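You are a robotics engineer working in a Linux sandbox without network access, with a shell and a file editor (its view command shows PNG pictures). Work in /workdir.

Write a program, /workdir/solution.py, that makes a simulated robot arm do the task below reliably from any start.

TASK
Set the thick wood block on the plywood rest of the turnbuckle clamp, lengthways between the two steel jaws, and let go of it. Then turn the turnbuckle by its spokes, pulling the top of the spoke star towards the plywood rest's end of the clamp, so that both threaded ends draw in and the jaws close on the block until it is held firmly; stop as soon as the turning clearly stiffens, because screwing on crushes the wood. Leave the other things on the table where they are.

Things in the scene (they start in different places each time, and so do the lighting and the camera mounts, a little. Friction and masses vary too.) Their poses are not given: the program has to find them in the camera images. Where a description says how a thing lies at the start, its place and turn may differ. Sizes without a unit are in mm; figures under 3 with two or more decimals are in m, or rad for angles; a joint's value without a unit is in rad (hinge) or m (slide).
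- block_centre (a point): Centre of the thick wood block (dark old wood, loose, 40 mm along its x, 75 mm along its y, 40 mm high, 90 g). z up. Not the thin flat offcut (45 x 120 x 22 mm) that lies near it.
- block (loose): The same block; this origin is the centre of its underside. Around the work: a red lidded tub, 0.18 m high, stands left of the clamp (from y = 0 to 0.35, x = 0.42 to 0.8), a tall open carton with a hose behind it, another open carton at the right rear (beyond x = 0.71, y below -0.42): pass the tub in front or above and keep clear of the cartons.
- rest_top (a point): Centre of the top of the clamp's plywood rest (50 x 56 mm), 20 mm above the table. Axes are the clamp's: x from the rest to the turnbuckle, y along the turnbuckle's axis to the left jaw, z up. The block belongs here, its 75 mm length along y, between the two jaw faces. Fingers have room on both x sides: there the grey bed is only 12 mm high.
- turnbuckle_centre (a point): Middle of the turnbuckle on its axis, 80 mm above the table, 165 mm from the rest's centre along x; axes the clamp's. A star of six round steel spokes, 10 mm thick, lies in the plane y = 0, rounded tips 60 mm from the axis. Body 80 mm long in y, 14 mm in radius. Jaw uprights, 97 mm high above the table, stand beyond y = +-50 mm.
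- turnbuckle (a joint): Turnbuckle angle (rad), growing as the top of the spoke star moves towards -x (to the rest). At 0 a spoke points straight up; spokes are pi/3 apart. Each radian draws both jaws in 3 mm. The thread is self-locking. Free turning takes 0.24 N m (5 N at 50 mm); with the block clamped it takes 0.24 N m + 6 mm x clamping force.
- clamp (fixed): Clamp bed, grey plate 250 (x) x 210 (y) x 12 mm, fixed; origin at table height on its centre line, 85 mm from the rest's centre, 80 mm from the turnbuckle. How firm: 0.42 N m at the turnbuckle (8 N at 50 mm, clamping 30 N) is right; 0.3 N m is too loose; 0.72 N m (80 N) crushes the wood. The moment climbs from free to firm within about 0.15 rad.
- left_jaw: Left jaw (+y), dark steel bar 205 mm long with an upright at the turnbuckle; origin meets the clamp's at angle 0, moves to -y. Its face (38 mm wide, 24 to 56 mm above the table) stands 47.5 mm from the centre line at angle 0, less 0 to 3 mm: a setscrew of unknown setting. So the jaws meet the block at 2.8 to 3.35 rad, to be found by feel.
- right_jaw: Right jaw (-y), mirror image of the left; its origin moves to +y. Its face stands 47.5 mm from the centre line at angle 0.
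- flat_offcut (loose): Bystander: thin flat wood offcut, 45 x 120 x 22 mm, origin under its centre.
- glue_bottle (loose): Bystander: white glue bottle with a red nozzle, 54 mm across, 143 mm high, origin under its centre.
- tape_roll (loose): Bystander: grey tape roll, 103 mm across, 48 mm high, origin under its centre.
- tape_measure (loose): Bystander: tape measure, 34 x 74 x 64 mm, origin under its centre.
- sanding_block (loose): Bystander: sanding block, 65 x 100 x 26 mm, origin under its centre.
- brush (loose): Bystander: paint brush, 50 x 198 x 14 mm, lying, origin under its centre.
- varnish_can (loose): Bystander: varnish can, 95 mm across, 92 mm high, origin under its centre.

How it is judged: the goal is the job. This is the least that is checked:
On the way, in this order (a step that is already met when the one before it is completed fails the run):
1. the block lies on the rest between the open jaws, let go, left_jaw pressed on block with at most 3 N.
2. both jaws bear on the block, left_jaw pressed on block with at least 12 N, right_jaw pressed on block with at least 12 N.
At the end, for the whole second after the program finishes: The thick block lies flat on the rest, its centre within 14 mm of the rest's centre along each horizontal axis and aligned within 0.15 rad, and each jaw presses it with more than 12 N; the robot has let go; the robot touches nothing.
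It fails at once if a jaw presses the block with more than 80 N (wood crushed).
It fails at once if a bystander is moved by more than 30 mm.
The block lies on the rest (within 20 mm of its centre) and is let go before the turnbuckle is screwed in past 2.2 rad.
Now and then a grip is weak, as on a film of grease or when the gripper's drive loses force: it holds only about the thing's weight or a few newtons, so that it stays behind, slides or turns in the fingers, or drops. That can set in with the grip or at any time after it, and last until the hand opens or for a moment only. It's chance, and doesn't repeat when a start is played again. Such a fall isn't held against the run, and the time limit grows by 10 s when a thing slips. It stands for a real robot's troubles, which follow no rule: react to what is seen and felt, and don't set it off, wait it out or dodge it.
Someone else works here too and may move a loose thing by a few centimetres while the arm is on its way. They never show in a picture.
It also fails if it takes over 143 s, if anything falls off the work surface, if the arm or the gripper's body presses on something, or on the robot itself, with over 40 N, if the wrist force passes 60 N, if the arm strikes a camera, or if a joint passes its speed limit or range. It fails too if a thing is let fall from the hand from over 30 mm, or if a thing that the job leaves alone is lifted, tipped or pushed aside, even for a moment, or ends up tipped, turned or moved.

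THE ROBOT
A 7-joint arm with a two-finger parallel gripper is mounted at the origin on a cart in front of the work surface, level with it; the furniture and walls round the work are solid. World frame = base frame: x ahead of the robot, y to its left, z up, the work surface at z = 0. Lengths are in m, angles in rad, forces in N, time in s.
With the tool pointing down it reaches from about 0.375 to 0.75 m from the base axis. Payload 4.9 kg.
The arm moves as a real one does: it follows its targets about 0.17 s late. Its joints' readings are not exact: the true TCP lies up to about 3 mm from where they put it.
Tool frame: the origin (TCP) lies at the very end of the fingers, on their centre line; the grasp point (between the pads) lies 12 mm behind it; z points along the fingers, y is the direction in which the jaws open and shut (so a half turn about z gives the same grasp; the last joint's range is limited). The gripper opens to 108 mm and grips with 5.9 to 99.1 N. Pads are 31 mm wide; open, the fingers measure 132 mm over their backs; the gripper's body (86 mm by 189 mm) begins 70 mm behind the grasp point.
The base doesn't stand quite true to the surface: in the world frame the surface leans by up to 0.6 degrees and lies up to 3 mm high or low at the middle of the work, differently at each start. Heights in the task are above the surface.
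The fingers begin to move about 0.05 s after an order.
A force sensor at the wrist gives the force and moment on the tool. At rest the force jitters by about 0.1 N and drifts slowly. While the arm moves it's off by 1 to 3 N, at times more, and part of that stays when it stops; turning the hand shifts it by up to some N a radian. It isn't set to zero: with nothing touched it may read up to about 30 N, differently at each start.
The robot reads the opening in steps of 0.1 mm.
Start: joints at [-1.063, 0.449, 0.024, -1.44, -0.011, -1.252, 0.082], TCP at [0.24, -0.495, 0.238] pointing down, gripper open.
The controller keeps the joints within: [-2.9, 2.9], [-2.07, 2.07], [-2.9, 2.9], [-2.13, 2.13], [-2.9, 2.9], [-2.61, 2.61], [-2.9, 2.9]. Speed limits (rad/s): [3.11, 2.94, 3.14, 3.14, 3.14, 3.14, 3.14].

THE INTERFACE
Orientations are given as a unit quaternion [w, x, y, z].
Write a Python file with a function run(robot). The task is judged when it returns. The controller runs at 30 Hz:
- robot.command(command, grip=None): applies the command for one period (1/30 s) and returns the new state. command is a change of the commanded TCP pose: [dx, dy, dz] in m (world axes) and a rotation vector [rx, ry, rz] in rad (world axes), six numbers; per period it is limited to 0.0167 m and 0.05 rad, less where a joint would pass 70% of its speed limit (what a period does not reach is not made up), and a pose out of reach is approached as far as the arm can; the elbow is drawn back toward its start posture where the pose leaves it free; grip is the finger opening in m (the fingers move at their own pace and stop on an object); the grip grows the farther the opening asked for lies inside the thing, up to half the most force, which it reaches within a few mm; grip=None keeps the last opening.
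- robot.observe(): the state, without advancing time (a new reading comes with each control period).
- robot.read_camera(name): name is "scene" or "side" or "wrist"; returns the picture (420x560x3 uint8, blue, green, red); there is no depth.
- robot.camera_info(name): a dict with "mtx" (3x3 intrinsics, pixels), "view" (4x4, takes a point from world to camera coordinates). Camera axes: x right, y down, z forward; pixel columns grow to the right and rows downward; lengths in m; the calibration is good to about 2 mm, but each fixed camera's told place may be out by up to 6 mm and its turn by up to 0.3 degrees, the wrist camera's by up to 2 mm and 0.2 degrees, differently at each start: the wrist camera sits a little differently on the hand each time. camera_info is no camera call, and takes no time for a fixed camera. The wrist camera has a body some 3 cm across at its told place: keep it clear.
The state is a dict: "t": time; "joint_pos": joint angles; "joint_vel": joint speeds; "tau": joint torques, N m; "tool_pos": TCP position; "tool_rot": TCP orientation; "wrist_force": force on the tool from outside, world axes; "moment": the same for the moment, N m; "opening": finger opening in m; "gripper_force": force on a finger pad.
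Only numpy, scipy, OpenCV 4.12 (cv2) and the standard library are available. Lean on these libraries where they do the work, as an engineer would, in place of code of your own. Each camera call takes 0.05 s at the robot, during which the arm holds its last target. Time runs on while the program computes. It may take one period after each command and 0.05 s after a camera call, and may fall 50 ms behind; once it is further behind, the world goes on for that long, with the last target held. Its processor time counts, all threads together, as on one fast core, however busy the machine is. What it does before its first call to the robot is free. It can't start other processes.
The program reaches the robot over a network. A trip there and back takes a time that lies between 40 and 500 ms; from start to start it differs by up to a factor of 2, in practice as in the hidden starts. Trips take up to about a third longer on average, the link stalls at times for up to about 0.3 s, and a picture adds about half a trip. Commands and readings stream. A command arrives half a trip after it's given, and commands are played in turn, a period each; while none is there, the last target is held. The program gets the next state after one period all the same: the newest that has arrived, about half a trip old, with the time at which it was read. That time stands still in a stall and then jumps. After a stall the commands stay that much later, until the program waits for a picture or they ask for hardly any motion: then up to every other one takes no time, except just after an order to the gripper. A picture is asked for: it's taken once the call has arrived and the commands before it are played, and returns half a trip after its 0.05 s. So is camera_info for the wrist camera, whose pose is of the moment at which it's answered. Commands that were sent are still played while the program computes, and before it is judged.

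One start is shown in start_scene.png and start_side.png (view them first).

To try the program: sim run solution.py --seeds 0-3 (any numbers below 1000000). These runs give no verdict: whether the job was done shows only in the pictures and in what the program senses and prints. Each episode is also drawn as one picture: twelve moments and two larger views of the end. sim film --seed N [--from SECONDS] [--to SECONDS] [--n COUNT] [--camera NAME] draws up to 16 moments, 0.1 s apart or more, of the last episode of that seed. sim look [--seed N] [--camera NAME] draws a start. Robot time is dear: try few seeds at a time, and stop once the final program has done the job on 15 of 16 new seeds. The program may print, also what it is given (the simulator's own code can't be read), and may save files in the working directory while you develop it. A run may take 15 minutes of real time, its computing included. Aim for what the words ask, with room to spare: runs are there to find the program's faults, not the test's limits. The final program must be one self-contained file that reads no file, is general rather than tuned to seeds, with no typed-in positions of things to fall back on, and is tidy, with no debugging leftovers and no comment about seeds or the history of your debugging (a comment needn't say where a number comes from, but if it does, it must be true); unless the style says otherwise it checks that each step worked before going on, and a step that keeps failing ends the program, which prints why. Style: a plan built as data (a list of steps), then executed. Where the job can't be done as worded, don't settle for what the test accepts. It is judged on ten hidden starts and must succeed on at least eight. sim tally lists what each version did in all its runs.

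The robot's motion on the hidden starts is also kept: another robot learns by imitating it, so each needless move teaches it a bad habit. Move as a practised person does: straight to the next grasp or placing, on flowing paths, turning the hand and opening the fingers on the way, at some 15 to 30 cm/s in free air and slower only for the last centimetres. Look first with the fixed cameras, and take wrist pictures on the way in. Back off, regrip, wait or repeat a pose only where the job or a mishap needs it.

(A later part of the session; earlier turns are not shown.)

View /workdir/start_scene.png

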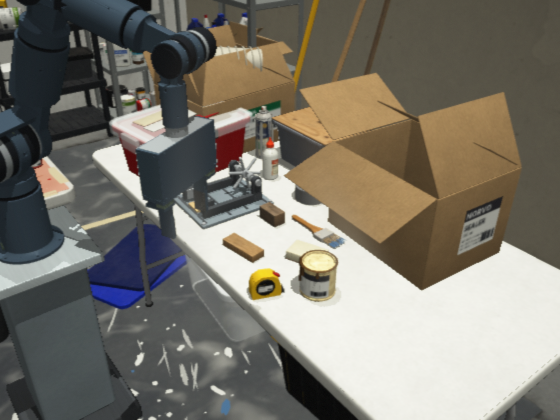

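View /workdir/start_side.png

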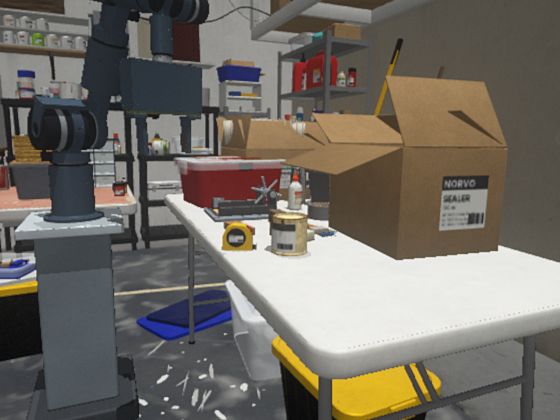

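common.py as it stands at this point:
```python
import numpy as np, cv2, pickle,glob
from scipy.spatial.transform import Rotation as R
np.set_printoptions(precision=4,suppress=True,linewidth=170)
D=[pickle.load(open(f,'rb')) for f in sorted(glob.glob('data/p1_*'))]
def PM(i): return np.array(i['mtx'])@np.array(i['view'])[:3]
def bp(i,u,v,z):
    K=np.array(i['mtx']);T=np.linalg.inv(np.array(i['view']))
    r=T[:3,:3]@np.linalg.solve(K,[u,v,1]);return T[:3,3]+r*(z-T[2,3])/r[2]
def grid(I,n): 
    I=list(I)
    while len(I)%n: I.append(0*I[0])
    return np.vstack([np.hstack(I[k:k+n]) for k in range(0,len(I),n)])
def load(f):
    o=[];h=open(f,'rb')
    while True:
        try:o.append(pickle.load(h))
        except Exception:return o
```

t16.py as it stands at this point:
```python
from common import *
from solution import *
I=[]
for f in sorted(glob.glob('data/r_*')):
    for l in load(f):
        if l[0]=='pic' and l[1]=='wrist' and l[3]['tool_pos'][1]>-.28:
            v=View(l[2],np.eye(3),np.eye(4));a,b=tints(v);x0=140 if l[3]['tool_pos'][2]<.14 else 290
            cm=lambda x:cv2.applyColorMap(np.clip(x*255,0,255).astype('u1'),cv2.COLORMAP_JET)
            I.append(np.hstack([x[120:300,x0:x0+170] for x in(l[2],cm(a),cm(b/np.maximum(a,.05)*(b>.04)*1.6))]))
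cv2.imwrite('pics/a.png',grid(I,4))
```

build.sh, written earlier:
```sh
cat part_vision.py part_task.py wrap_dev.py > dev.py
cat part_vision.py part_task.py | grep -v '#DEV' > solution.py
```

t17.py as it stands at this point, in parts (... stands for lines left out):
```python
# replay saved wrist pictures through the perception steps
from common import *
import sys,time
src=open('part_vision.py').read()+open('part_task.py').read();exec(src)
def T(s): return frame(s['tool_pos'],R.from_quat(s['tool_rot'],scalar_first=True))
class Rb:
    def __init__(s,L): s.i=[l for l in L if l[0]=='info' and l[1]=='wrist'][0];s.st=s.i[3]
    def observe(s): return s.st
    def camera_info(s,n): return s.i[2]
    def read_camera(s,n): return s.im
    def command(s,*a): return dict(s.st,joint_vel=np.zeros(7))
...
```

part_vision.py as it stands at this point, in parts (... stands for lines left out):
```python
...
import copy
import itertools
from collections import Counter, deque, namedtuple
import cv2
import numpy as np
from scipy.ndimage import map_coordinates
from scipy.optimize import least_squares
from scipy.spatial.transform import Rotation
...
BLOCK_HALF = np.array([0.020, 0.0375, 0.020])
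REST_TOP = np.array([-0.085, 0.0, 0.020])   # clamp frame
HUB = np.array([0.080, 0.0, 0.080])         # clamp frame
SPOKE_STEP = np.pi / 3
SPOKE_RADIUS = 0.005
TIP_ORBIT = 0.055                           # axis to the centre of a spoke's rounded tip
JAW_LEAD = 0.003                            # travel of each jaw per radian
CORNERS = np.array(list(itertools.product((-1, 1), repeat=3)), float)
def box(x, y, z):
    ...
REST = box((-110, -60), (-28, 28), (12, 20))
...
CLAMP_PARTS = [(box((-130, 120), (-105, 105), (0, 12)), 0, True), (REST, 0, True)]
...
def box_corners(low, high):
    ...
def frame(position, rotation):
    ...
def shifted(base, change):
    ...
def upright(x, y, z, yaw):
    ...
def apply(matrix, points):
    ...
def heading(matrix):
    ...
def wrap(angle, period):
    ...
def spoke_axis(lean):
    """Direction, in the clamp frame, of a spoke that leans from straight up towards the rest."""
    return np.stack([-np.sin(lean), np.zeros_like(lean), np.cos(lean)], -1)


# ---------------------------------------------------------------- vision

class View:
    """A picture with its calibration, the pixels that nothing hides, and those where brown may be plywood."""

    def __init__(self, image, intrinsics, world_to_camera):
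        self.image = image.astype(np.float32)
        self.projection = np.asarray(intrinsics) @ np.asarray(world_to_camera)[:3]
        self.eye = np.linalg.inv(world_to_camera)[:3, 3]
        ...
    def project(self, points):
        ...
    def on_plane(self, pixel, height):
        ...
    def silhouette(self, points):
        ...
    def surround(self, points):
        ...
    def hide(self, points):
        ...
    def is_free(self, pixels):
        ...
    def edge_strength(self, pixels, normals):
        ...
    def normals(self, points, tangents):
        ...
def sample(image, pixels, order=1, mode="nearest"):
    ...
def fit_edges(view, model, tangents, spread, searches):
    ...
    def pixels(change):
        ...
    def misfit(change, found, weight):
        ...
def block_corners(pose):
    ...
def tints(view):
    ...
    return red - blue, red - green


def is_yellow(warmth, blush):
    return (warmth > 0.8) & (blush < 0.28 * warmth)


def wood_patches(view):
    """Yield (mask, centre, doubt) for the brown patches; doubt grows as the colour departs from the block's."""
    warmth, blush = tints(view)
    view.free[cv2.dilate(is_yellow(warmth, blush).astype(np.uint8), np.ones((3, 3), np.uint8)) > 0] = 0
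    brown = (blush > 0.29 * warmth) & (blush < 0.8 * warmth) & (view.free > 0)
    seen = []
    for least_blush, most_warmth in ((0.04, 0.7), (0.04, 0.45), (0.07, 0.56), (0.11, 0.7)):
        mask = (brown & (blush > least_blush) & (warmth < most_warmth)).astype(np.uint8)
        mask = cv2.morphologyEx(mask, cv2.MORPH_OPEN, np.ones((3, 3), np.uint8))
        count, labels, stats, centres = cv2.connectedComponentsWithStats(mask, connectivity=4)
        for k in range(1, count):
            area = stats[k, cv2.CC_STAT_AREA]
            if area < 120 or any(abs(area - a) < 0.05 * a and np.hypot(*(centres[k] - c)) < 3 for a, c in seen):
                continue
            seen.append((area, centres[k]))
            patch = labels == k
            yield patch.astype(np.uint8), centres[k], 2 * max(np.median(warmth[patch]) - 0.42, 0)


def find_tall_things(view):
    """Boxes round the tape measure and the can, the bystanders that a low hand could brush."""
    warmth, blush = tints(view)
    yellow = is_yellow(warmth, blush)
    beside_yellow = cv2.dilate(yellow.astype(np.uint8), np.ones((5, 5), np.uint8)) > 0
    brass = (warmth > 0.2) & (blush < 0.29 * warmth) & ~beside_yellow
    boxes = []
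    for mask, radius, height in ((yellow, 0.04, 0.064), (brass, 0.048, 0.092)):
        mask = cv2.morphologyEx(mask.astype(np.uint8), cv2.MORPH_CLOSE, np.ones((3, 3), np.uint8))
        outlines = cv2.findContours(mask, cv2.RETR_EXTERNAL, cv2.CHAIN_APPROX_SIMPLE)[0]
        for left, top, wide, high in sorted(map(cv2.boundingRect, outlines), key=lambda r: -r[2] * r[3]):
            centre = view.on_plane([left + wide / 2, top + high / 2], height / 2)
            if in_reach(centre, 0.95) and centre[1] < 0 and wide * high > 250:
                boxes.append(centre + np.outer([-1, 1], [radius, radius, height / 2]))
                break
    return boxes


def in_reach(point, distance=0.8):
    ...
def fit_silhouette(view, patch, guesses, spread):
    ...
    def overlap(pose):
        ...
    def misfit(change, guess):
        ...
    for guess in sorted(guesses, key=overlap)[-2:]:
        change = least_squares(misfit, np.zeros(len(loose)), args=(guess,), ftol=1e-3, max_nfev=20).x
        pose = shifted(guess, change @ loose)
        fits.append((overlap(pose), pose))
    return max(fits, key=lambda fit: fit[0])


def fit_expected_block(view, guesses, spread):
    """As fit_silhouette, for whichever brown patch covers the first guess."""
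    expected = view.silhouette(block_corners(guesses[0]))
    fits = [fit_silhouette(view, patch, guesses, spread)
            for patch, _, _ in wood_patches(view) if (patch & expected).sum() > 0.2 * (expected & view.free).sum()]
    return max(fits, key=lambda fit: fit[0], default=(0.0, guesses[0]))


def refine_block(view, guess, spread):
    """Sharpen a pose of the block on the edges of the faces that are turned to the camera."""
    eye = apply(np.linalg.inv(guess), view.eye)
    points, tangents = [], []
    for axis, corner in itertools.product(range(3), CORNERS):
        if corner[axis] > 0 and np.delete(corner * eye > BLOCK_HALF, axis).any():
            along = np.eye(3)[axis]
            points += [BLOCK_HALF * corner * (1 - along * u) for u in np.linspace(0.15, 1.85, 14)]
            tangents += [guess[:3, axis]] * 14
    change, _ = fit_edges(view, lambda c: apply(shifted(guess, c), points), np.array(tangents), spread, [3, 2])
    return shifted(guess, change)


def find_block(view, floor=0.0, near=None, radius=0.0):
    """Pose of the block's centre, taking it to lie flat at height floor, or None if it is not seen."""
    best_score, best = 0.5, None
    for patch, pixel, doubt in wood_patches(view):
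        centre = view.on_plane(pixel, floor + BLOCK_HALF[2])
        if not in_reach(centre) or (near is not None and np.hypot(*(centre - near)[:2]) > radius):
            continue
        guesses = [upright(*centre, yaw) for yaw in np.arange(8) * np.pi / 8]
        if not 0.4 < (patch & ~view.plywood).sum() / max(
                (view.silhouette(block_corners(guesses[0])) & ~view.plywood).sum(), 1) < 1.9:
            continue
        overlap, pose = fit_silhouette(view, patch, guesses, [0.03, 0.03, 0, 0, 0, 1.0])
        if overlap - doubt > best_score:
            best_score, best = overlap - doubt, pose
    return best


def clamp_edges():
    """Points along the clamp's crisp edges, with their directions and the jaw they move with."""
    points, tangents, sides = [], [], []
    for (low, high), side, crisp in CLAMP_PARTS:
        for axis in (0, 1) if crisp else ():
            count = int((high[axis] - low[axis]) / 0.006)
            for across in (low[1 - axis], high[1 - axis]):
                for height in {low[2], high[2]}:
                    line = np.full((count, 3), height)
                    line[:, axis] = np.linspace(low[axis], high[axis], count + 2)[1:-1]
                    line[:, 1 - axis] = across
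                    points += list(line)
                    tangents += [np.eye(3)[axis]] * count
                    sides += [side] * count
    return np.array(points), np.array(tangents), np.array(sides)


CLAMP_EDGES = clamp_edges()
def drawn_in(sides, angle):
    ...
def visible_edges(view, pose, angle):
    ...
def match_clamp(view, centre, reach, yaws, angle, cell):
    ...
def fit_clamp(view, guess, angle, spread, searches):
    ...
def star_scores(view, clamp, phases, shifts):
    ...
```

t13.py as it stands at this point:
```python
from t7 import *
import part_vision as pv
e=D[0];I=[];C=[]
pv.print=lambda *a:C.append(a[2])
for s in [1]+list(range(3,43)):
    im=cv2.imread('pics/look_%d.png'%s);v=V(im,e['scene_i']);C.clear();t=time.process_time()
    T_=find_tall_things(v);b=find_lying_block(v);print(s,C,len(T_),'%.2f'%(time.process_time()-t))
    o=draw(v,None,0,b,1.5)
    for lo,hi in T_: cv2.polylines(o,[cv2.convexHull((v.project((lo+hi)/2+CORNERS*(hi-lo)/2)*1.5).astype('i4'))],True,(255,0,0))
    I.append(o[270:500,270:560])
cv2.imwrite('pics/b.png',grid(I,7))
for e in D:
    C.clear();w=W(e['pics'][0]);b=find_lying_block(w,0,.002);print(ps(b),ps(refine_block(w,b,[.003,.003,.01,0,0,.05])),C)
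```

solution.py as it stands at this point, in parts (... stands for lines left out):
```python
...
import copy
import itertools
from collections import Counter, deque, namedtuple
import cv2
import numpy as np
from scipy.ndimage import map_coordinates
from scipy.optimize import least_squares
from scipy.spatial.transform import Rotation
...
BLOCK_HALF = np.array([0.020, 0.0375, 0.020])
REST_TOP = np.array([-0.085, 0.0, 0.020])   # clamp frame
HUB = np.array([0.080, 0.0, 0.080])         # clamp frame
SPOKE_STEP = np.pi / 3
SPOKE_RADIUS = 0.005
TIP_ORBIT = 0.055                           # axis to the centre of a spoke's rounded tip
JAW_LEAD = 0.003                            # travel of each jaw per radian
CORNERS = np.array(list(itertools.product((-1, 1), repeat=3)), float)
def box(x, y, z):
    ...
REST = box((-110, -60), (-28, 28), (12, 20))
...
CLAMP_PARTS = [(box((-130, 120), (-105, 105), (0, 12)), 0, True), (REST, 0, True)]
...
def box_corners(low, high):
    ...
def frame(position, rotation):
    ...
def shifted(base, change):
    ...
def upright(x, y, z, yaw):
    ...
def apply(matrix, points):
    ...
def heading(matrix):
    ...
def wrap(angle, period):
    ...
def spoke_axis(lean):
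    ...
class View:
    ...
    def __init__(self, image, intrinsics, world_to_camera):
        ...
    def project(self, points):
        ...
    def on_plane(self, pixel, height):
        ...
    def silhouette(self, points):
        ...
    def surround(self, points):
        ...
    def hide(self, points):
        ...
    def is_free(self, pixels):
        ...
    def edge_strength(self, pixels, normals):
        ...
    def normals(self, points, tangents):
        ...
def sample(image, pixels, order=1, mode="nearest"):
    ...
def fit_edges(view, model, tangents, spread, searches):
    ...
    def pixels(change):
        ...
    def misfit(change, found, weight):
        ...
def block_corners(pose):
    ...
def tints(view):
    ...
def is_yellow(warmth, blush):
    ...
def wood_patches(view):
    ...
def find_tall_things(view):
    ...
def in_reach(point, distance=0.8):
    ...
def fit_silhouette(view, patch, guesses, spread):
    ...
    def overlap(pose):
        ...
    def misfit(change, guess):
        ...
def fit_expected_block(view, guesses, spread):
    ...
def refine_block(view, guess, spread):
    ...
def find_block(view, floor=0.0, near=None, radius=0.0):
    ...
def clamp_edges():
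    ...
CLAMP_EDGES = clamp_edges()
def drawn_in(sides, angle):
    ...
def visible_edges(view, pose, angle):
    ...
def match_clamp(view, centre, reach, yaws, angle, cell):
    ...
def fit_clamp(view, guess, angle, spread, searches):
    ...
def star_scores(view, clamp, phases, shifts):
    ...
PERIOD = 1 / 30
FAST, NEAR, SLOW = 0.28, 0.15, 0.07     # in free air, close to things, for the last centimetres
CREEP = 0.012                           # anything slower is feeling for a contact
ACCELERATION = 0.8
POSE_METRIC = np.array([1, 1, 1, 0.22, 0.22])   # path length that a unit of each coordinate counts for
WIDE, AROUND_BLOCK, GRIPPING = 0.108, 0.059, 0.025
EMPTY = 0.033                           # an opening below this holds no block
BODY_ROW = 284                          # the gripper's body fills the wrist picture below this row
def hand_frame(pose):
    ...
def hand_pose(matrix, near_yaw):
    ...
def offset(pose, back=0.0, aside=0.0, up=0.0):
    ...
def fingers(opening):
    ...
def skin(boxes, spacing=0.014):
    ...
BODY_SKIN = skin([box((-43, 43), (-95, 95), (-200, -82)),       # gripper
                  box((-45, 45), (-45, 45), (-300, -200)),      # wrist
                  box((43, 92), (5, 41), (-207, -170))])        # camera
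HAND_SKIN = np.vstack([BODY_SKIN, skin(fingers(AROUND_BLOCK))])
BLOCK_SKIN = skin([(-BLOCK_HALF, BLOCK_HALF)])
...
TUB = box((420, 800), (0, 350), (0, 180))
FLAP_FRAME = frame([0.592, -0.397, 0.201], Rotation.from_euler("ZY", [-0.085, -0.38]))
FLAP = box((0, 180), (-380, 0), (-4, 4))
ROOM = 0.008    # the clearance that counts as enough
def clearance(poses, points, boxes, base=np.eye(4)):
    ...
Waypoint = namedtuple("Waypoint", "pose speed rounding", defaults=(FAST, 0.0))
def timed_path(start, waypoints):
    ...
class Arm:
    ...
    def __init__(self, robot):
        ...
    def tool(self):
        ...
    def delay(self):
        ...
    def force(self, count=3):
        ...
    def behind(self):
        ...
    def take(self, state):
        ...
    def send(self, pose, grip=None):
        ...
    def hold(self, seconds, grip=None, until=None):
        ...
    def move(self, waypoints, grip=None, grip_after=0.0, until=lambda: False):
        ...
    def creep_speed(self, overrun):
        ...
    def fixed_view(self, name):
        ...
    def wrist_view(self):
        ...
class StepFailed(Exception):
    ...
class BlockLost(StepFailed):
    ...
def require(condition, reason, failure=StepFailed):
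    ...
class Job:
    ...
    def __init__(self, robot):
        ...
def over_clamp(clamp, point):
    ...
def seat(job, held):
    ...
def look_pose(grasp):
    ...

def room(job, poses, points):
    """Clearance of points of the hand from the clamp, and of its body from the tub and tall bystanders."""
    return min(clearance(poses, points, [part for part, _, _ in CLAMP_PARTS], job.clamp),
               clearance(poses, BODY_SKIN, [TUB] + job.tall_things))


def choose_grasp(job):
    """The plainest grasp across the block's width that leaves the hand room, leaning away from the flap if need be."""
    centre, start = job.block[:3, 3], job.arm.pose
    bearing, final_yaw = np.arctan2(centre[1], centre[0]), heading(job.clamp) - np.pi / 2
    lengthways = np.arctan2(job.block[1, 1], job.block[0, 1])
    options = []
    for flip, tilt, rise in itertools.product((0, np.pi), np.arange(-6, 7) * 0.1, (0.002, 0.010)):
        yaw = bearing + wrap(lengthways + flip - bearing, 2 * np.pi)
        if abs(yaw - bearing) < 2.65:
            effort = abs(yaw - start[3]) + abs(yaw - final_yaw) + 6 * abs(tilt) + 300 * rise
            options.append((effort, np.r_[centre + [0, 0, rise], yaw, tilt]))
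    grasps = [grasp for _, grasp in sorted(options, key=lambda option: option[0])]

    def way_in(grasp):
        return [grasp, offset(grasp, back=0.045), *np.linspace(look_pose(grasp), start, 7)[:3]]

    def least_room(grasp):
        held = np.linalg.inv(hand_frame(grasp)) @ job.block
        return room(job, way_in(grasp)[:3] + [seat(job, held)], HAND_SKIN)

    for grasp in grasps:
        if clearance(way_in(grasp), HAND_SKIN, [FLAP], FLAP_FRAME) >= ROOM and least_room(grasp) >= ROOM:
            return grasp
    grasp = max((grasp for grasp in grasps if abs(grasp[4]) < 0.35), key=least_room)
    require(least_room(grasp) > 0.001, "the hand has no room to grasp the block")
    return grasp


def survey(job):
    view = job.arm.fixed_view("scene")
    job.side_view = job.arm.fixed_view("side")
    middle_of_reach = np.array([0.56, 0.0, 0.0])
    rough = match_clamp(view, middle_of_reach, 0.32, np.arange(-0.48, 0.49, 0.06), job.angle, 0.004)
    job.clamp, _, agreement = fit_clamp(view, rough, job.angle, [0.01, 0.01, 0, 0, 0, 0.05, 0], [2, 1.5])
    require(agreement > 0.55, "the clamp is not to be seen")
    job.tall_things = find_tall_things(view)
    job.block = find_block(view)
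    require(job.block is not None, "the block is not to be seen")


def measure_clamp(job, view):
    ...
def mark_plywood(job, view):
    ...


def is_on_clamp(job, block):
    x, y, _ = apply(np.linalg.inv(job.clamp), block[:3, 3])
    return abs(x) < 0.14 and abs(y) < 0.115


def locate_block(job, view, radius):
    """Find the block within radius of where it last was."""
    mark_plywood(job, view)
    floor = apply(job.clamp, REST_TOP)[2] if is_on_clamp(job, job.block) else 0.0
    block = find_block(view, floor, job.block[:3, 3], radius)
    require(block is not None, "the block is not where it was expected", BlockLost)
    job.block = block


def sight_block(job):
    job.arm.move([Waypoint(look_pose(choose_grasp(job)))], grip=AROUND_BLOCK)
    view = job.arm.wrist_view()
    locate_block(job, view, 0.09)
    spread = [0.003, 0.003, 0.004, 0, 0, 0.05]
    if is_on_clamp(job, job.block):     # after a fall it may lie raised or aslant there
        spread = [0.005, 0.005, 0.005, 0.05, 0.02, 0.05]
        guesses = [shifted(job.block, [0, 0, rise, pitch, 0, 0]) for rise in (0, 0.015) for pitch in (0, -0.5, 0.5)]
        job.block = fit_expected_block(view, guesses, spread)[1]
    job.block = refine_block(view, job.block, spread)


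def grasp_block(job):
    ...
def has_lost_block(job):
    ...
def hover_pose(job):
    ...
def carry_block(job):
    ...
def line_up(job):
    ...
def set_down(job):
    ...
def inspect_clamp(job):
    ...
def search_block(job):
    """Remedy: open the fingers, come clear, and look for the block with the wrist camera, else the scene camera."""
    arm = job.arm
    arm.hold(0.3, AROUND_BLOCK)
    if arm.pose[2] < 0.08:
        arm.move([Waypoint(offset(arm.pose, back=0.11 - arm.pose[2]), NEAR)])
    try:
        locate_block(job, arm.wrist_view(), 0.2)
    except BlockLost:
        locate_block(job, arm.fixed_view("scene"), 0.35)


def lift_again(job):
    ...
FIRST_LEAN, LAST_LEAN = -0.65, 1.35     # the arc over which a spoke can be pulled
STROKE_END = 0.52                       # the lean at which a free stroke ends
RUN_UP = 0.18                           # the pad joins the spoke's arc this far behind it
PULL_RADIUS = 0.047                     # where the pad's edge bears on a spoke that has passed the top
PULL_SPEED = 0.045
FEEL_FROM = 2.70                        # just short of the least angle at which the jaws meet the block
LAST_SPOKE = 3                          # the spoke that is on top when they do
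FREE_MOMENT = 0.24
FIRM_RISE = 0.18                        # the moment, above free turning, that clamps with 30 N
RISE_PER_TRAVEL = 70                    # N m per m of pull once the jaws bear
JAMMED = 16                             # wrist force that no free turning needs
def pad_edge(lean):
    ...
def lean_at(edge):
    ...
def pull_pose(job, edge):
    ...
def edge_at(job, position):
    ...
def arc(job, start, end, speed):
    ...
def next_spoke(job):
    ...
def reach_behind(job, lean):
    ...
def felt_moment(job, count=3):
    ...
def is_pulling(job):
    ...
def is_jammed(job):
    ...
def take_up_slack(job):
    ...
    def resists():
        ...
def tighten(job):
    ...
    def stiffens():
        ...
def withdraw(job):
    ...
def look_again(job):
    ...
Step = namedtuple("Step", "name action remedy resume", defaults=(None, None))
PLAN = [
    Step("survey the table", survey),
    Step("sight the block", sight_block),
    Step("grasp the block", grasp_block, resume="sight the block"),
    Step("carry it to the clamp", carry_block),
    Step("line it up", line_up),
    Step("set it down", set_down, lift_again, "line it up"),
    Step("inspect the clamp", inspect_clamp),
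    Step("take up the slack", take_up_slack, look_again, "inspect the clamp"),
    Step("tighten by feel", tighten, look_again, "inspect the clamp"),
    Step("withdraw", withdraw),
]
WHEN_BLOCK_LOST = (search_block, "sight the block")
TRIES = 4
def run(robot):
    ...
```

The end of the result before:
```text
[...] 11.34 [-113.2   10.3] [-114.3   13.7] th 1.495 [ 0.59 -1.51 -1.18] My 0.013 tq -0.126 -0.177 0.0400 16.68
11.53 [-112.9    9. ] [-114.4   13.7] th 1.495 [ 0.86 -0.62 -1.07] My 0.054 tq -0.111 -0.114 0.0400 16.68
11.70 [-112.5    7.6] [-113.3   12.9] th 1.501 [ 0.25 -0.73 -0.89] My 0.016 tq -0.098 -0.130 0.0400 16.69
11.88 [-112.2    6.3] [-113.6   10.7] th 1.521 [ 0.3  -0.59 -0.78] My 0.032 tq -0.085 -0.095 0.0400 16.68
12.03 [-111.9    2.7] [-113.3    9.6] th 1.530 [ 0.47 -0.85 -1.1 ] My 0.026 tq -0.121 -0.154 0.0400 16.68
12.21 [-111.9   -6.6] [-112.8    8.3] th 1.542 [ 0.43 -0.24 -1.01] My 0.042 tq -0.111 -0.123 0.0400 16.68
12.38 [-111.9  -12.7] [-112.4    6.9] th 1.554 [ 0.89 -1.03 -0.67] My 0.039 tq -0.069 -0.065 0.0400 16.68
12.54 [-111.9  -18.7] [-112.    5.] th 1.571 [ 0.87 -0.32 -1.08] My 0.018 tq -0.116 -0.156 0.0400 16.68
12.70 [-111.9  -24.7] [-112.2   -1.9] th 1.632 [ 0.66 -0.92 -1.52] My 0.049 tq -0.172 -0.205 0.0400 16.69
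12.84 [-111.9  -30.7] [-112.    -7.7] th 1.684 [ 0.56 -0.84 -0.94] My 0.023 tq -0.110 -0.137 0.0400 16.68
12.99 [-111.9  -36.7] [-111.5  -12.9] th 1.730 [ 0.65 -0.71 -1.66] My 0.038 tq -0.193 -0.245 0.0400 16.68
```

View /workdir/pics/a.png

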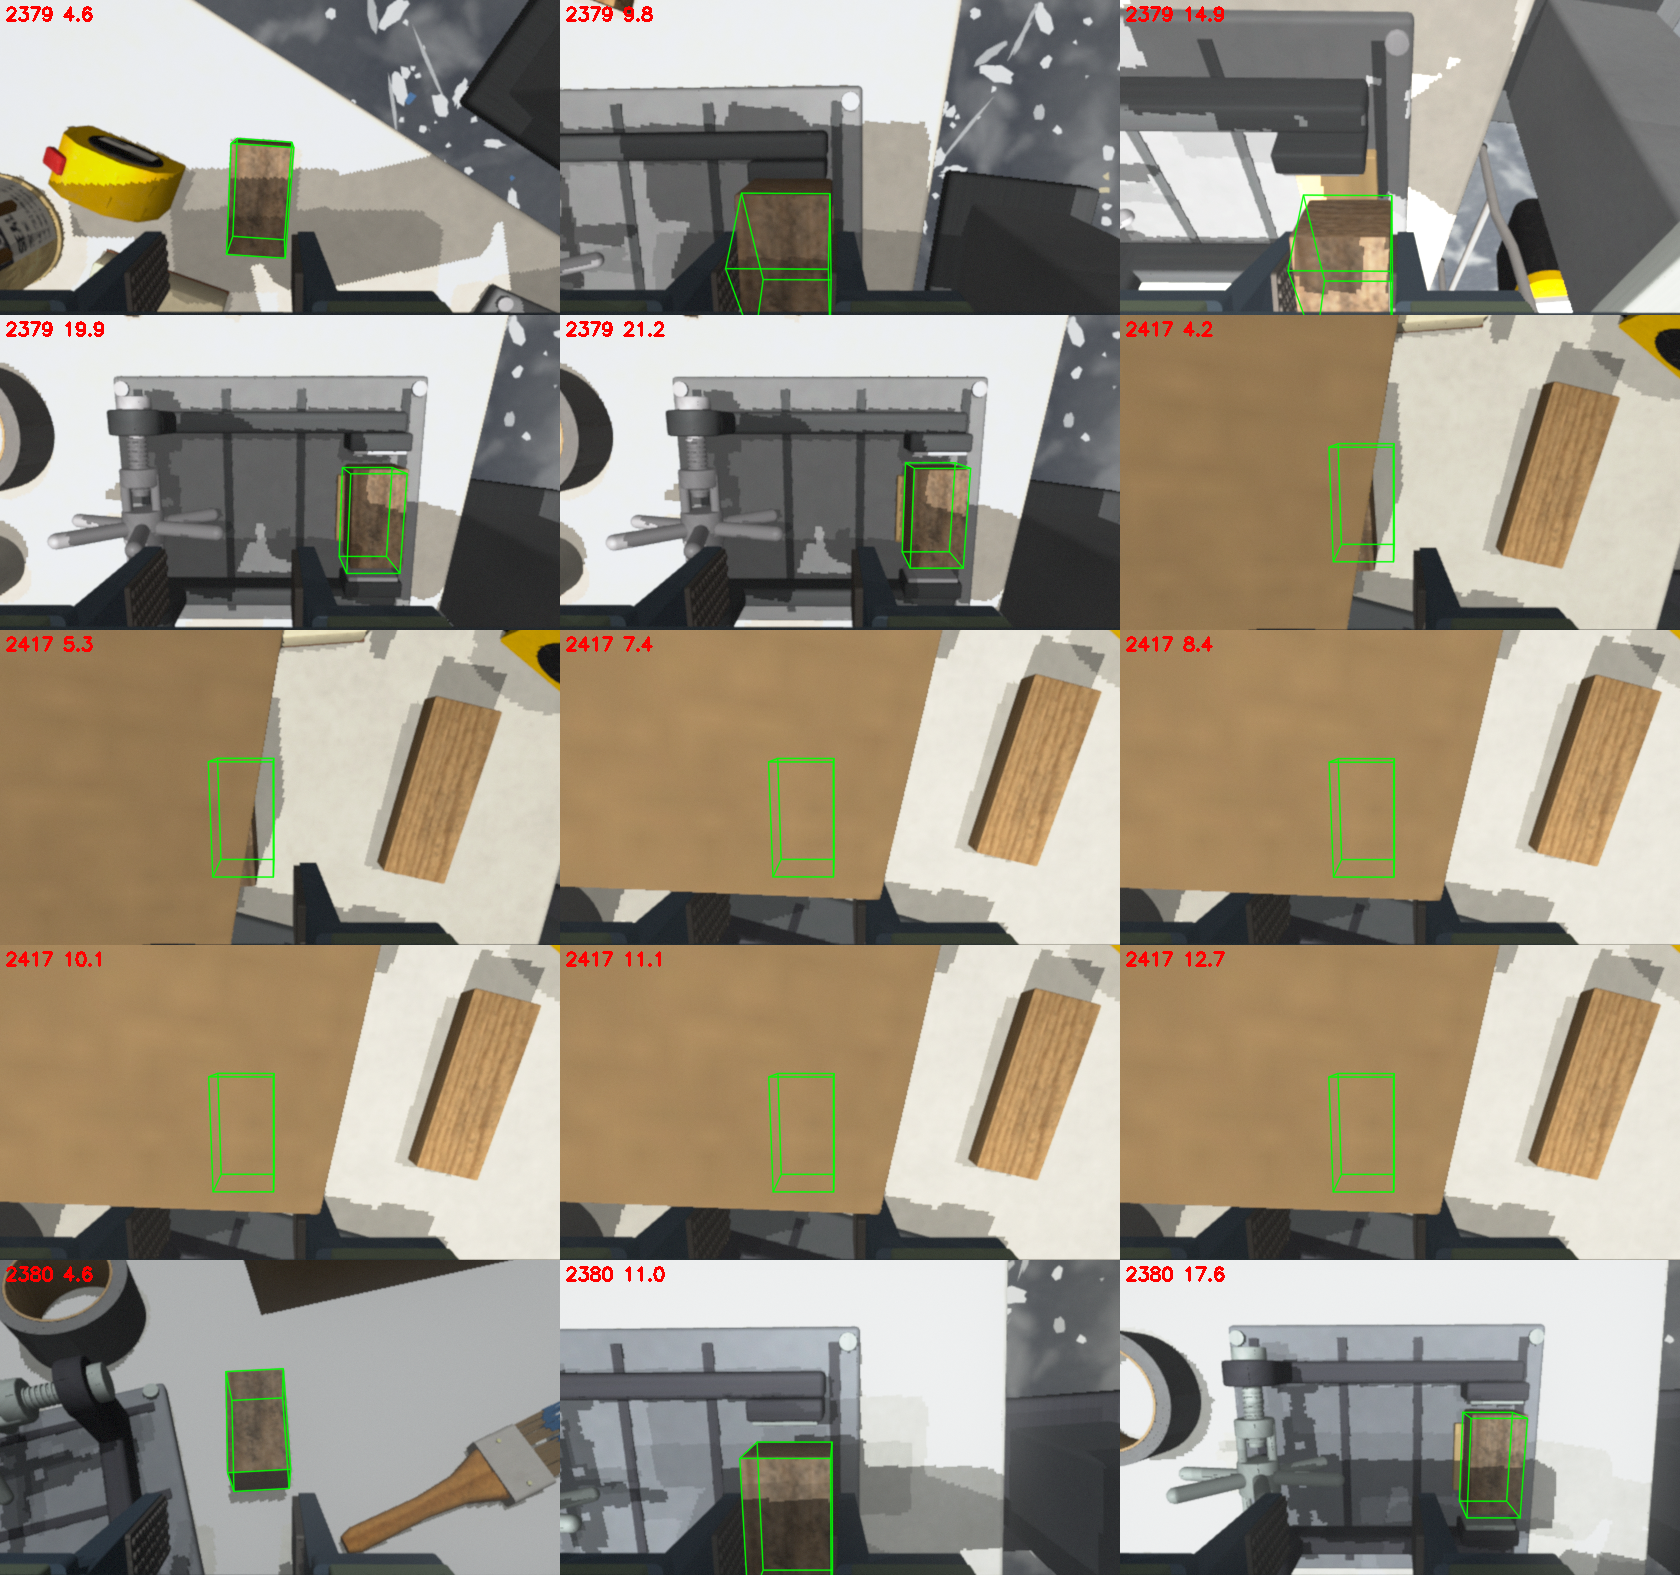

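```bash
cd /workdir; cat > t16.py <<'E'
from common import *
from solution import *
I=[]
for f in sorted(glob.glob('data/r_*')+glob.glob('old/r_2067*')):
    for l in load(f):
        if l[0]=='pic' and l[1]=='wrist' and l[3]['tool_pos'][1]>-.28:
            v=View(l[2],np.eye(3),np.eye(4));a,b=tints(v);x0=140 if l[3]['tool_pos'][2]<.14 else 290
            cm=lambda x:cv2.applyColorMap(np.clip(x*255,0,255).astype('u1'),cv2.COLORMAP_JET)
            I.append(np.hstack([x[120:300,x0:x0+170] for x in(l[2],cm(a),cm(b*2.5))]))
cv2.imwrite('pics/a.png',grid(I,4))
E
python3 t16.py
```

View /workdir/pics/a.png

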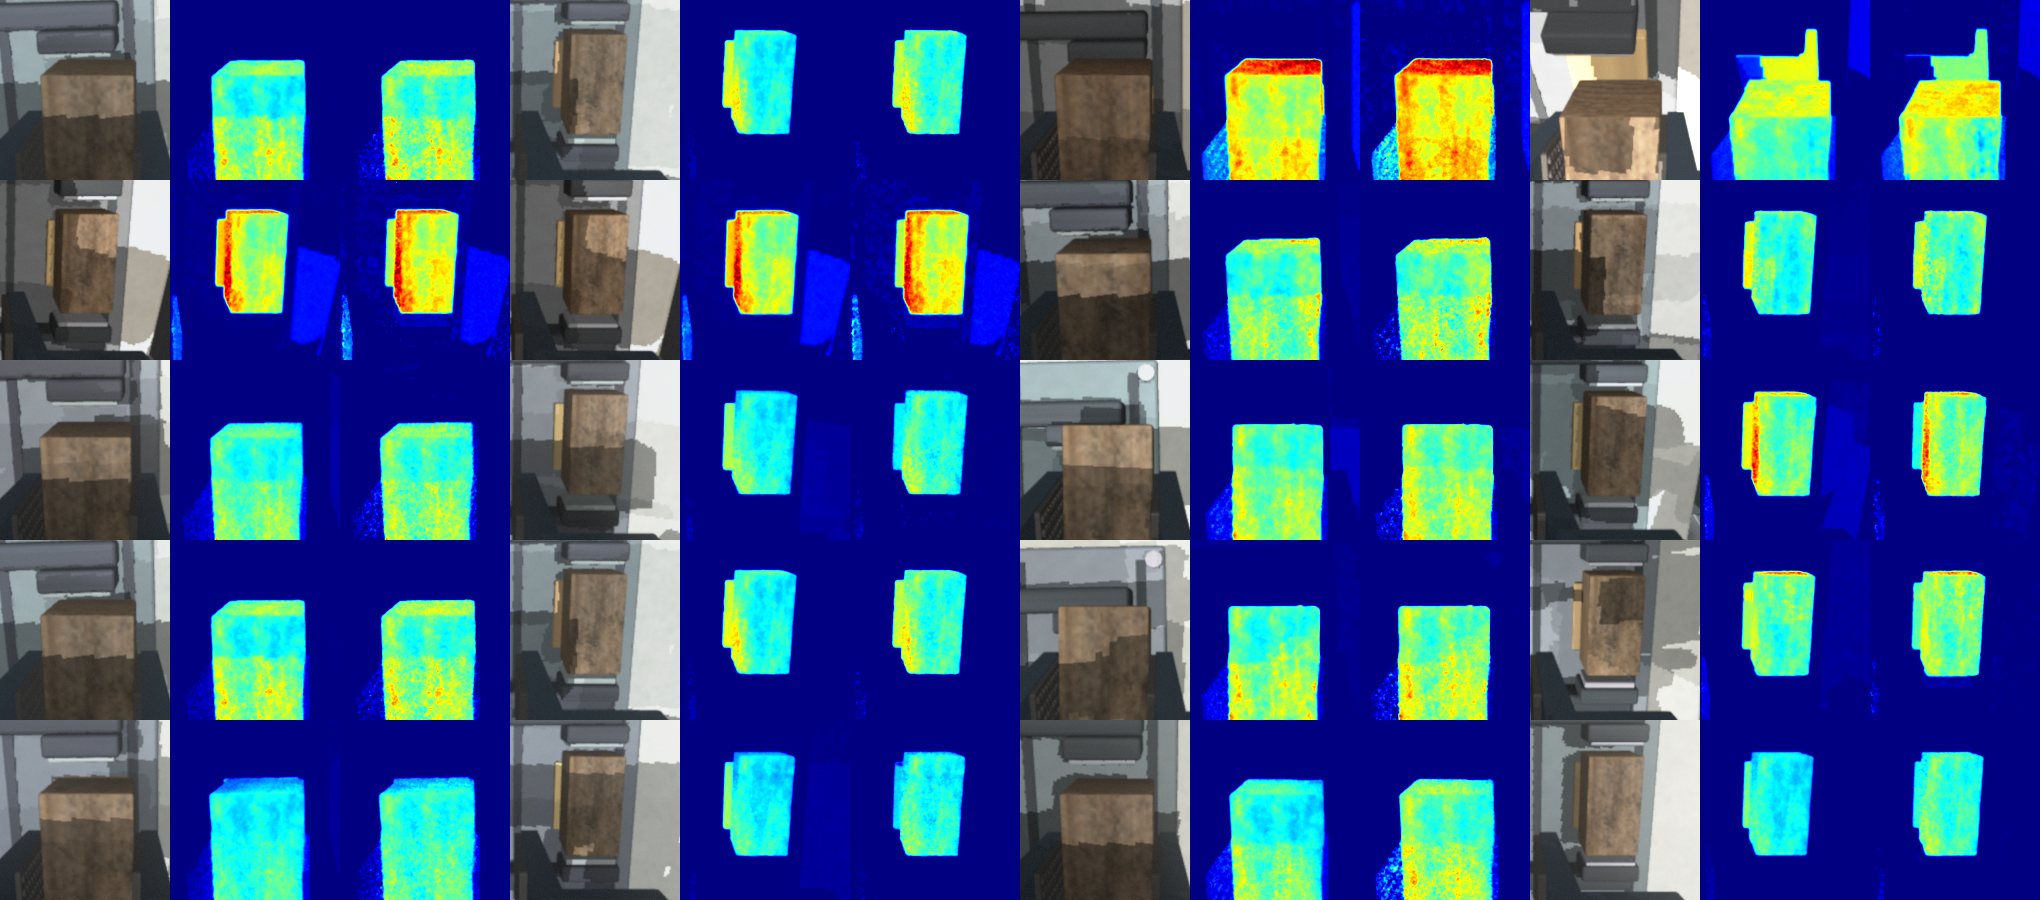

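```bash
cd /workdir; python3 - <<'E'
s=open('part_vision.py').read()
a=s.index('def wood_patches');b=s.index('def find_tall_things')
s=s[:a]+'''def brown_patches(view, warmth, blush, least_blush, most_warmth=np.inf):
    """Yield (mask, centre, area) for the connected patches in a band of brown."""
    mask = (blush > np.maximum(least_blush, 0.29 * warmth)) & (blush < 0.8 * warmth) & (warmth < most_warmth)
    mask = cv2.morphologyEx(mask & view.free, cv2.MORPH_OPEN, np.ones((3, 3), np.uint8))
    _, labels, stats, centres = cv2.connectedComponentsWithStats(mask, connectivity=4)
    for k in np.flatnonzero(stats[1:, cv2.CC_STAT_AREA] >= 120) + 1:
        yield (labels == k).astype(np.uint8), centres[k], stats[k, cv2.CC_STAT_AREA]


'''+s[b:]
a=s.index('def fit_expected_block');b=s.index('def refine_block')
s=s[:a]+'''def fit_expected_block(view, guesses, spread):
    """As fit_silhouette, for the brown patch that covers most of the first guess."""
    warmth, blush = tints(view)
    expected = view.silhouette(block_corners(guesses[0])) & view.free
    least_blush = max(0.4 * np.percentile(blush[expected > 0], 60), 0.04) if expected.any() else np.inf
    patches = [patch for patch, _, _ in brown_patches(view, warmth, blush, least_blush) if (patch & expected).any()]
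    if not patches:
        return 0.0, guesses[0]
    return fit_silhouette(view, max(patches, key=lambda patch: (patch & expected).sum()), guesses, spread)


'''+s[b:]
a=s.index('def find_block');b=s.index('def clamp_edges')
s=s[:a]+'''def find_block(view, least_overlap, floor=0.0, near=None, radius=0.0):
    """Pose of the block's centre, taking it to lie flat at height floor, or None if it is not seen."""
    warmth, blush = tints(view)
    tape_measure = cv2.dilate(is_yellow(warmth, blush).astype(np.uint8), np.ones((3, 3), np.uint8))
    view.free = view.free & ~tape_measure
    best_score, best, seen = 0.4, None, []
    for band in BROWN_BANDS:
        for patch, pixel, area in brown_patches(view, warmth, blush, *band):
            centre = view.on_plane(pixel, floor + BLOCK_HALF[2])
            if not in_reach(centre) or (near is not None and np.hypot(*(centre - near)[:2]) > radius):
                continue
            guesses = [upright(*centre, yaw) for yaw in np.arange(8) * np.pi / 8]
            is_new = not any(abs(area - a) < 0.05 * a and np.hypot(*(pixel - p)) < 3 for a, p in seen)
            if not (is_new and 0.35 < area / max(view.silhouette(block_corners(guesses[0])).sum(), 1) < 2):
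                continue
            seen.append((area, pixel))
            overlap, pose = fit_silhouette(view, patch, guesses, [0.03, 0.03, 0, 0, 0, 1.0])
            score = overlap - 2 * max(np.median(warmth[patch > 0]) - 0.42, 0)   # the offcut is warmer in colour
            if overlap > least_overlap and score > best_score:
                best_score, best = score, pose
    return best


'''+s[b:]
s=s.replace('''class View:''','''# (least blush, most warmth): in any light, one of these bands sets the block off from shadows and neighbours.
BROWN_BANDS = ((0.04, 0.7), (0.04, 0.45), (0.07, 0.56), (0.07, np.inf), (0.12, np.inf))


class View:''')
open('part_vision.py','w').write(s)
s=open('part_task.py').read()
s=s.replace("job.block = find_block(view)","job.block = find_block(view, 0.55)")
s=s.replace("def locate_block(job, view, radius):","def locate_block(job, view, radius, least_overlap=0.8):").replace("find_block(view, floor, job","find_block(view, least_overlap, floor, job").replace('arm.fixed_view("scene"), 0.35)','arm.fixed_view("scene"), 0.35, 0.55)')
a=s.index('    for grasp in grasps:\n        if clearance(way_in');b=s.index('def survey')
s=s[:a]+'''    def clears_flap(grasp):
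        return clearance(way_in(grasp), HAND_SKIN, [FLAP], FLAP_FRAME) >= ROOM

    def sees_block(grasp):
        eye = np.linalg.inv(job.arm.tool_to_camera)[:3, 3]
        around = apply(np.linalg.inv(hand_frame(look_pose(grasp))) @ job.block, CORNERS * (BLOCK_HALF + 0.015))
        return clearance([look_pose(grasp)], np.vstack(np.linspace(eye, around, 30)), [FLAP], FLAP_FRAME) > 0

    # A block right under the flap cannot be taken without the hand brushing it.
    for wishes in ([clears_flap] + [sees_block] * unseen, [sees_block] * unseen):
        for grasp in grasps:
            if all(wish(grasp) for wish in wishes) and least_room(grasp) >= ROOM:
                return grasp
    grasp = max((grasp for grasp in grasps if abs(grasp[4]) < 0.35), key=least_room)
    require(least_room(grasp) > 0.001, "the hand has no room to grasp the block")
    return grasp


'''+s[b:]
s=s.replace('''def choose_grasp(job):
    """The plainest grasp across the block's width that leaves the hand room, leaning away from the flap if need be."""''','''def choose_grasp(job, unseen=False):
    """The plainest grasp across the block's width that leaves the hand room, leaning away from the flap if need be.

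    While the block is unseen by the wrist camera, the way in must also give that camera a view of it.
    """''').replace("look_pose(choose_grasp(job))","look_pose(choose_grasp(job, unseen=True))")
open('part_task.py','w').write(s)
s=open('t13.py').read().replace("find_lying_block(v)","find_block(v,.55)");s=s[:s.index('for e in D:')];open('t13.py','w').write(s)
E
sh build.sh; python3 t13.py >/dev/null; python3 t17.py data/r_*  old/r_2067* | grep -E "inhand|turned|refined|seat|FAIL|data|old|angle"
cat > t18.py <<'E'
exec(open('t17.py').read().split('I=[]')[0])
L=load('data/r_20871_2379.pkl');rb=Rb(L);j=Job(rb);l=[l for l in L if l[0]=='pic' and l[1]=='wrist'][-1]
rb.im,rb.st=l[2],l[3];j.clamp,j.block=l[4],l[5];j.arm.state=rb.st;j.arm.pose=hand_pose(T(rb.st),-1.5)
locate_block(j,j.arm.wrist_view(),.2);print(np.linalg.inv(j.clamp)@j.block, j.block[:3,3])
g=over_clamp(j.clamp,[-.085,0,.042]);print(clearance([g],HAND_SKIN,[p for p,_,_ in CLAMP_PARTS],j.clamp),clearance([g,look_pose(g)],BODY_SKIN,[TUB]))
sc=[l for l in L if l[0]=='pic' and l[1]=='scene'][0];si=[l for l in L if l[0]=='info' and l[1]=='scene'][0][2];print(find_tall_things(View(sc[2],si['mtx'],si['view'])))
print(choose_grasp(j))
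E
python3 t18.py
```

View /workdir/pics/b.png

```text
data/r_20871_2375.pkl
inhand 0.945 [ 0.0017 -0.0016 -0.0016] [-0.     -0.      0.0034]
turned 0.939 [ 0.0017 -0.0018 -0.0022] [ 0.0122 -0.      0.0026]
refined      [ 0.0019 -0.0013 -0.0027] [-0.     -0.      0.0029]
seat 0.87 [ 0.0004 -0.0007  0.    ] 0.004456042660261296
angle by jaws 1.13 -> 1.00
data/r_20871_2379.pkl
inhand 0.982 [0.0001 0.0001 0.0023] [ 0.     -0.      0.0013]
refined      [ 0.0003 -0.0001  0.0022] [ 0.     -0.     -0.0011]
inhand 0.992 [ 0.0004 -0.0022  0.0018] [-0.     -0.     -0.0003]
refined      [ 0.0008 -0.0025  0.0018] [-0.      0.      0.0002]
seat 0.91 [0.0003 0.0003 0.    ] 0.008493347961278529
angle by jaws 0.13 -> 0.18
seat 0.91 [-0.0001  0.0003  0.    ] 0.011140091831703013
angle by jaws -0.11 -> 0.20
data/r_20872_2376.pkl
inhand 0.944 [ 0.0003  0.0005 -0.0011] [-0.     -0.      0.0047]
turned 0.949 [ 0.0004  0.0007 -0.0015] [-0.0106 -0.      0.0045]
refined      [ 0.0002  0.0005 -0.0023] [-0.     -0.      0.0034]
seat 0.87 [-0.     -0.0014  0.    ] 0.0025154385990895354
angle by jaws 0.20 -> 0.12
data/r_20872_2380.pkl
inhand 0.984 [0.0005 0.0042 0.0002] [ 0.     -0.     -0.0007]
refined      [ 0.0003  0.0039 -0.0014] [ 0.     -0.      0.0005]
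seat 0.88 [-0.0004 -0.0025 -0.    ] -0.003532085195770427
angle by jaws 0.44 -> 0.34
data/r_20915_2409.pkl
inhand 0.974 [-0.0002  0.0002 -0.003 ] [ 0.      0.     -0.0015]
refined      [-0.0001  0.0005 -0.0037] [ 0.      0.     -0.0006]
seat 0.87 [-0.0007 -0.0006 -0.    ] 0.0035403812633782233
angle by jaws 1.05 -> 0.98
data/r_20920_2417.pkl
FAIL the block is not where it was expected
FAIL the block is not where it was expected
FAIL the block is not where it was expected
FAIL the block is not where it was expected
FAIL the block is not where it was expected
FAIL the block is not where it was expected
FAIL the block is not where it was expected
old/r_20673_2239.pkl
inhand 0.948 [-0.0017  0.0016 -0.0015] [-0.      0.      0.0031]
turned 0.953 [-0.0016  0.0019 -0.0021] [-0.0138  0.      0.0021]
refined      [-0.0018  0.0013 -0.0026] [-0.     -0.      0.0022]
seat 0.87 [ 0.0005 -0.0007  0.    ] 0.005142866824184279
angle by jaws 1.12 -> 1.02
old/r_20673_2242.pkl
inhand 0.966 [ 0.0013  0.001  -0.0026] [-0.     -0.      0.0014]
refined      [ 0.0011  0.0014 -0.0025] [-0.     -0.     -0.0002]
seat 0.92 [ 0.0001 -0.0011  0.    ] 0.011022261568457078
angle by jaws 0.84 -> 0.78
old/r_20674_2240.pkl
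inhand 0.983 [-0.0012  0.0008 -0.0003] [-0.      0.      0.0002]
refined      [-0.0013  0.0003 -0.0016] [-0.      0.     -0.0001]
seat 0.86 [ 0.0014 -0.0004  0.    ] -0.002028198982631341
angle by jaws 1.34 -> 1.25
old/r_20674_2241.pkl
inhand 0.937 [-0.0013  0.0006  0.0001] [ 0.      0.     -0.0007]
turned 0.966 [-0.0013  0.0019  0.0034] [ 0.1176 -0.      0.0001]
refined      [-0.0025  0.0023  0.0048] [ 0.1176  0.     -0.0002]
seat 0.86 [ 0.0015 -0.0002  0.    ] 0.005191418990311555
angle by jaws 1.03 -> 1.00
[[ 1.     -0.0066  0.0013 -0.0847]
 [ 0.0066  1.     -0.0004  0.0013]
 [-0.0013  0.0004  1.      0.04  ]
 [ 0.      0.      0.      1.    ]] [ 0.4375 -0.1948  0.0369]
0.008 0.008
[array([[ 0.4374, -0.6315,  0.    ],
       [ 0.5174, -0.5515,  0.064 ]]), array([[ 0.5258, -0.6979,  0.    ],
       [ 0.6218, -0.6019,  0.092 ]])]
[ 0.4375 -0.1948  0.0389 -1.4286  0.    ]
```

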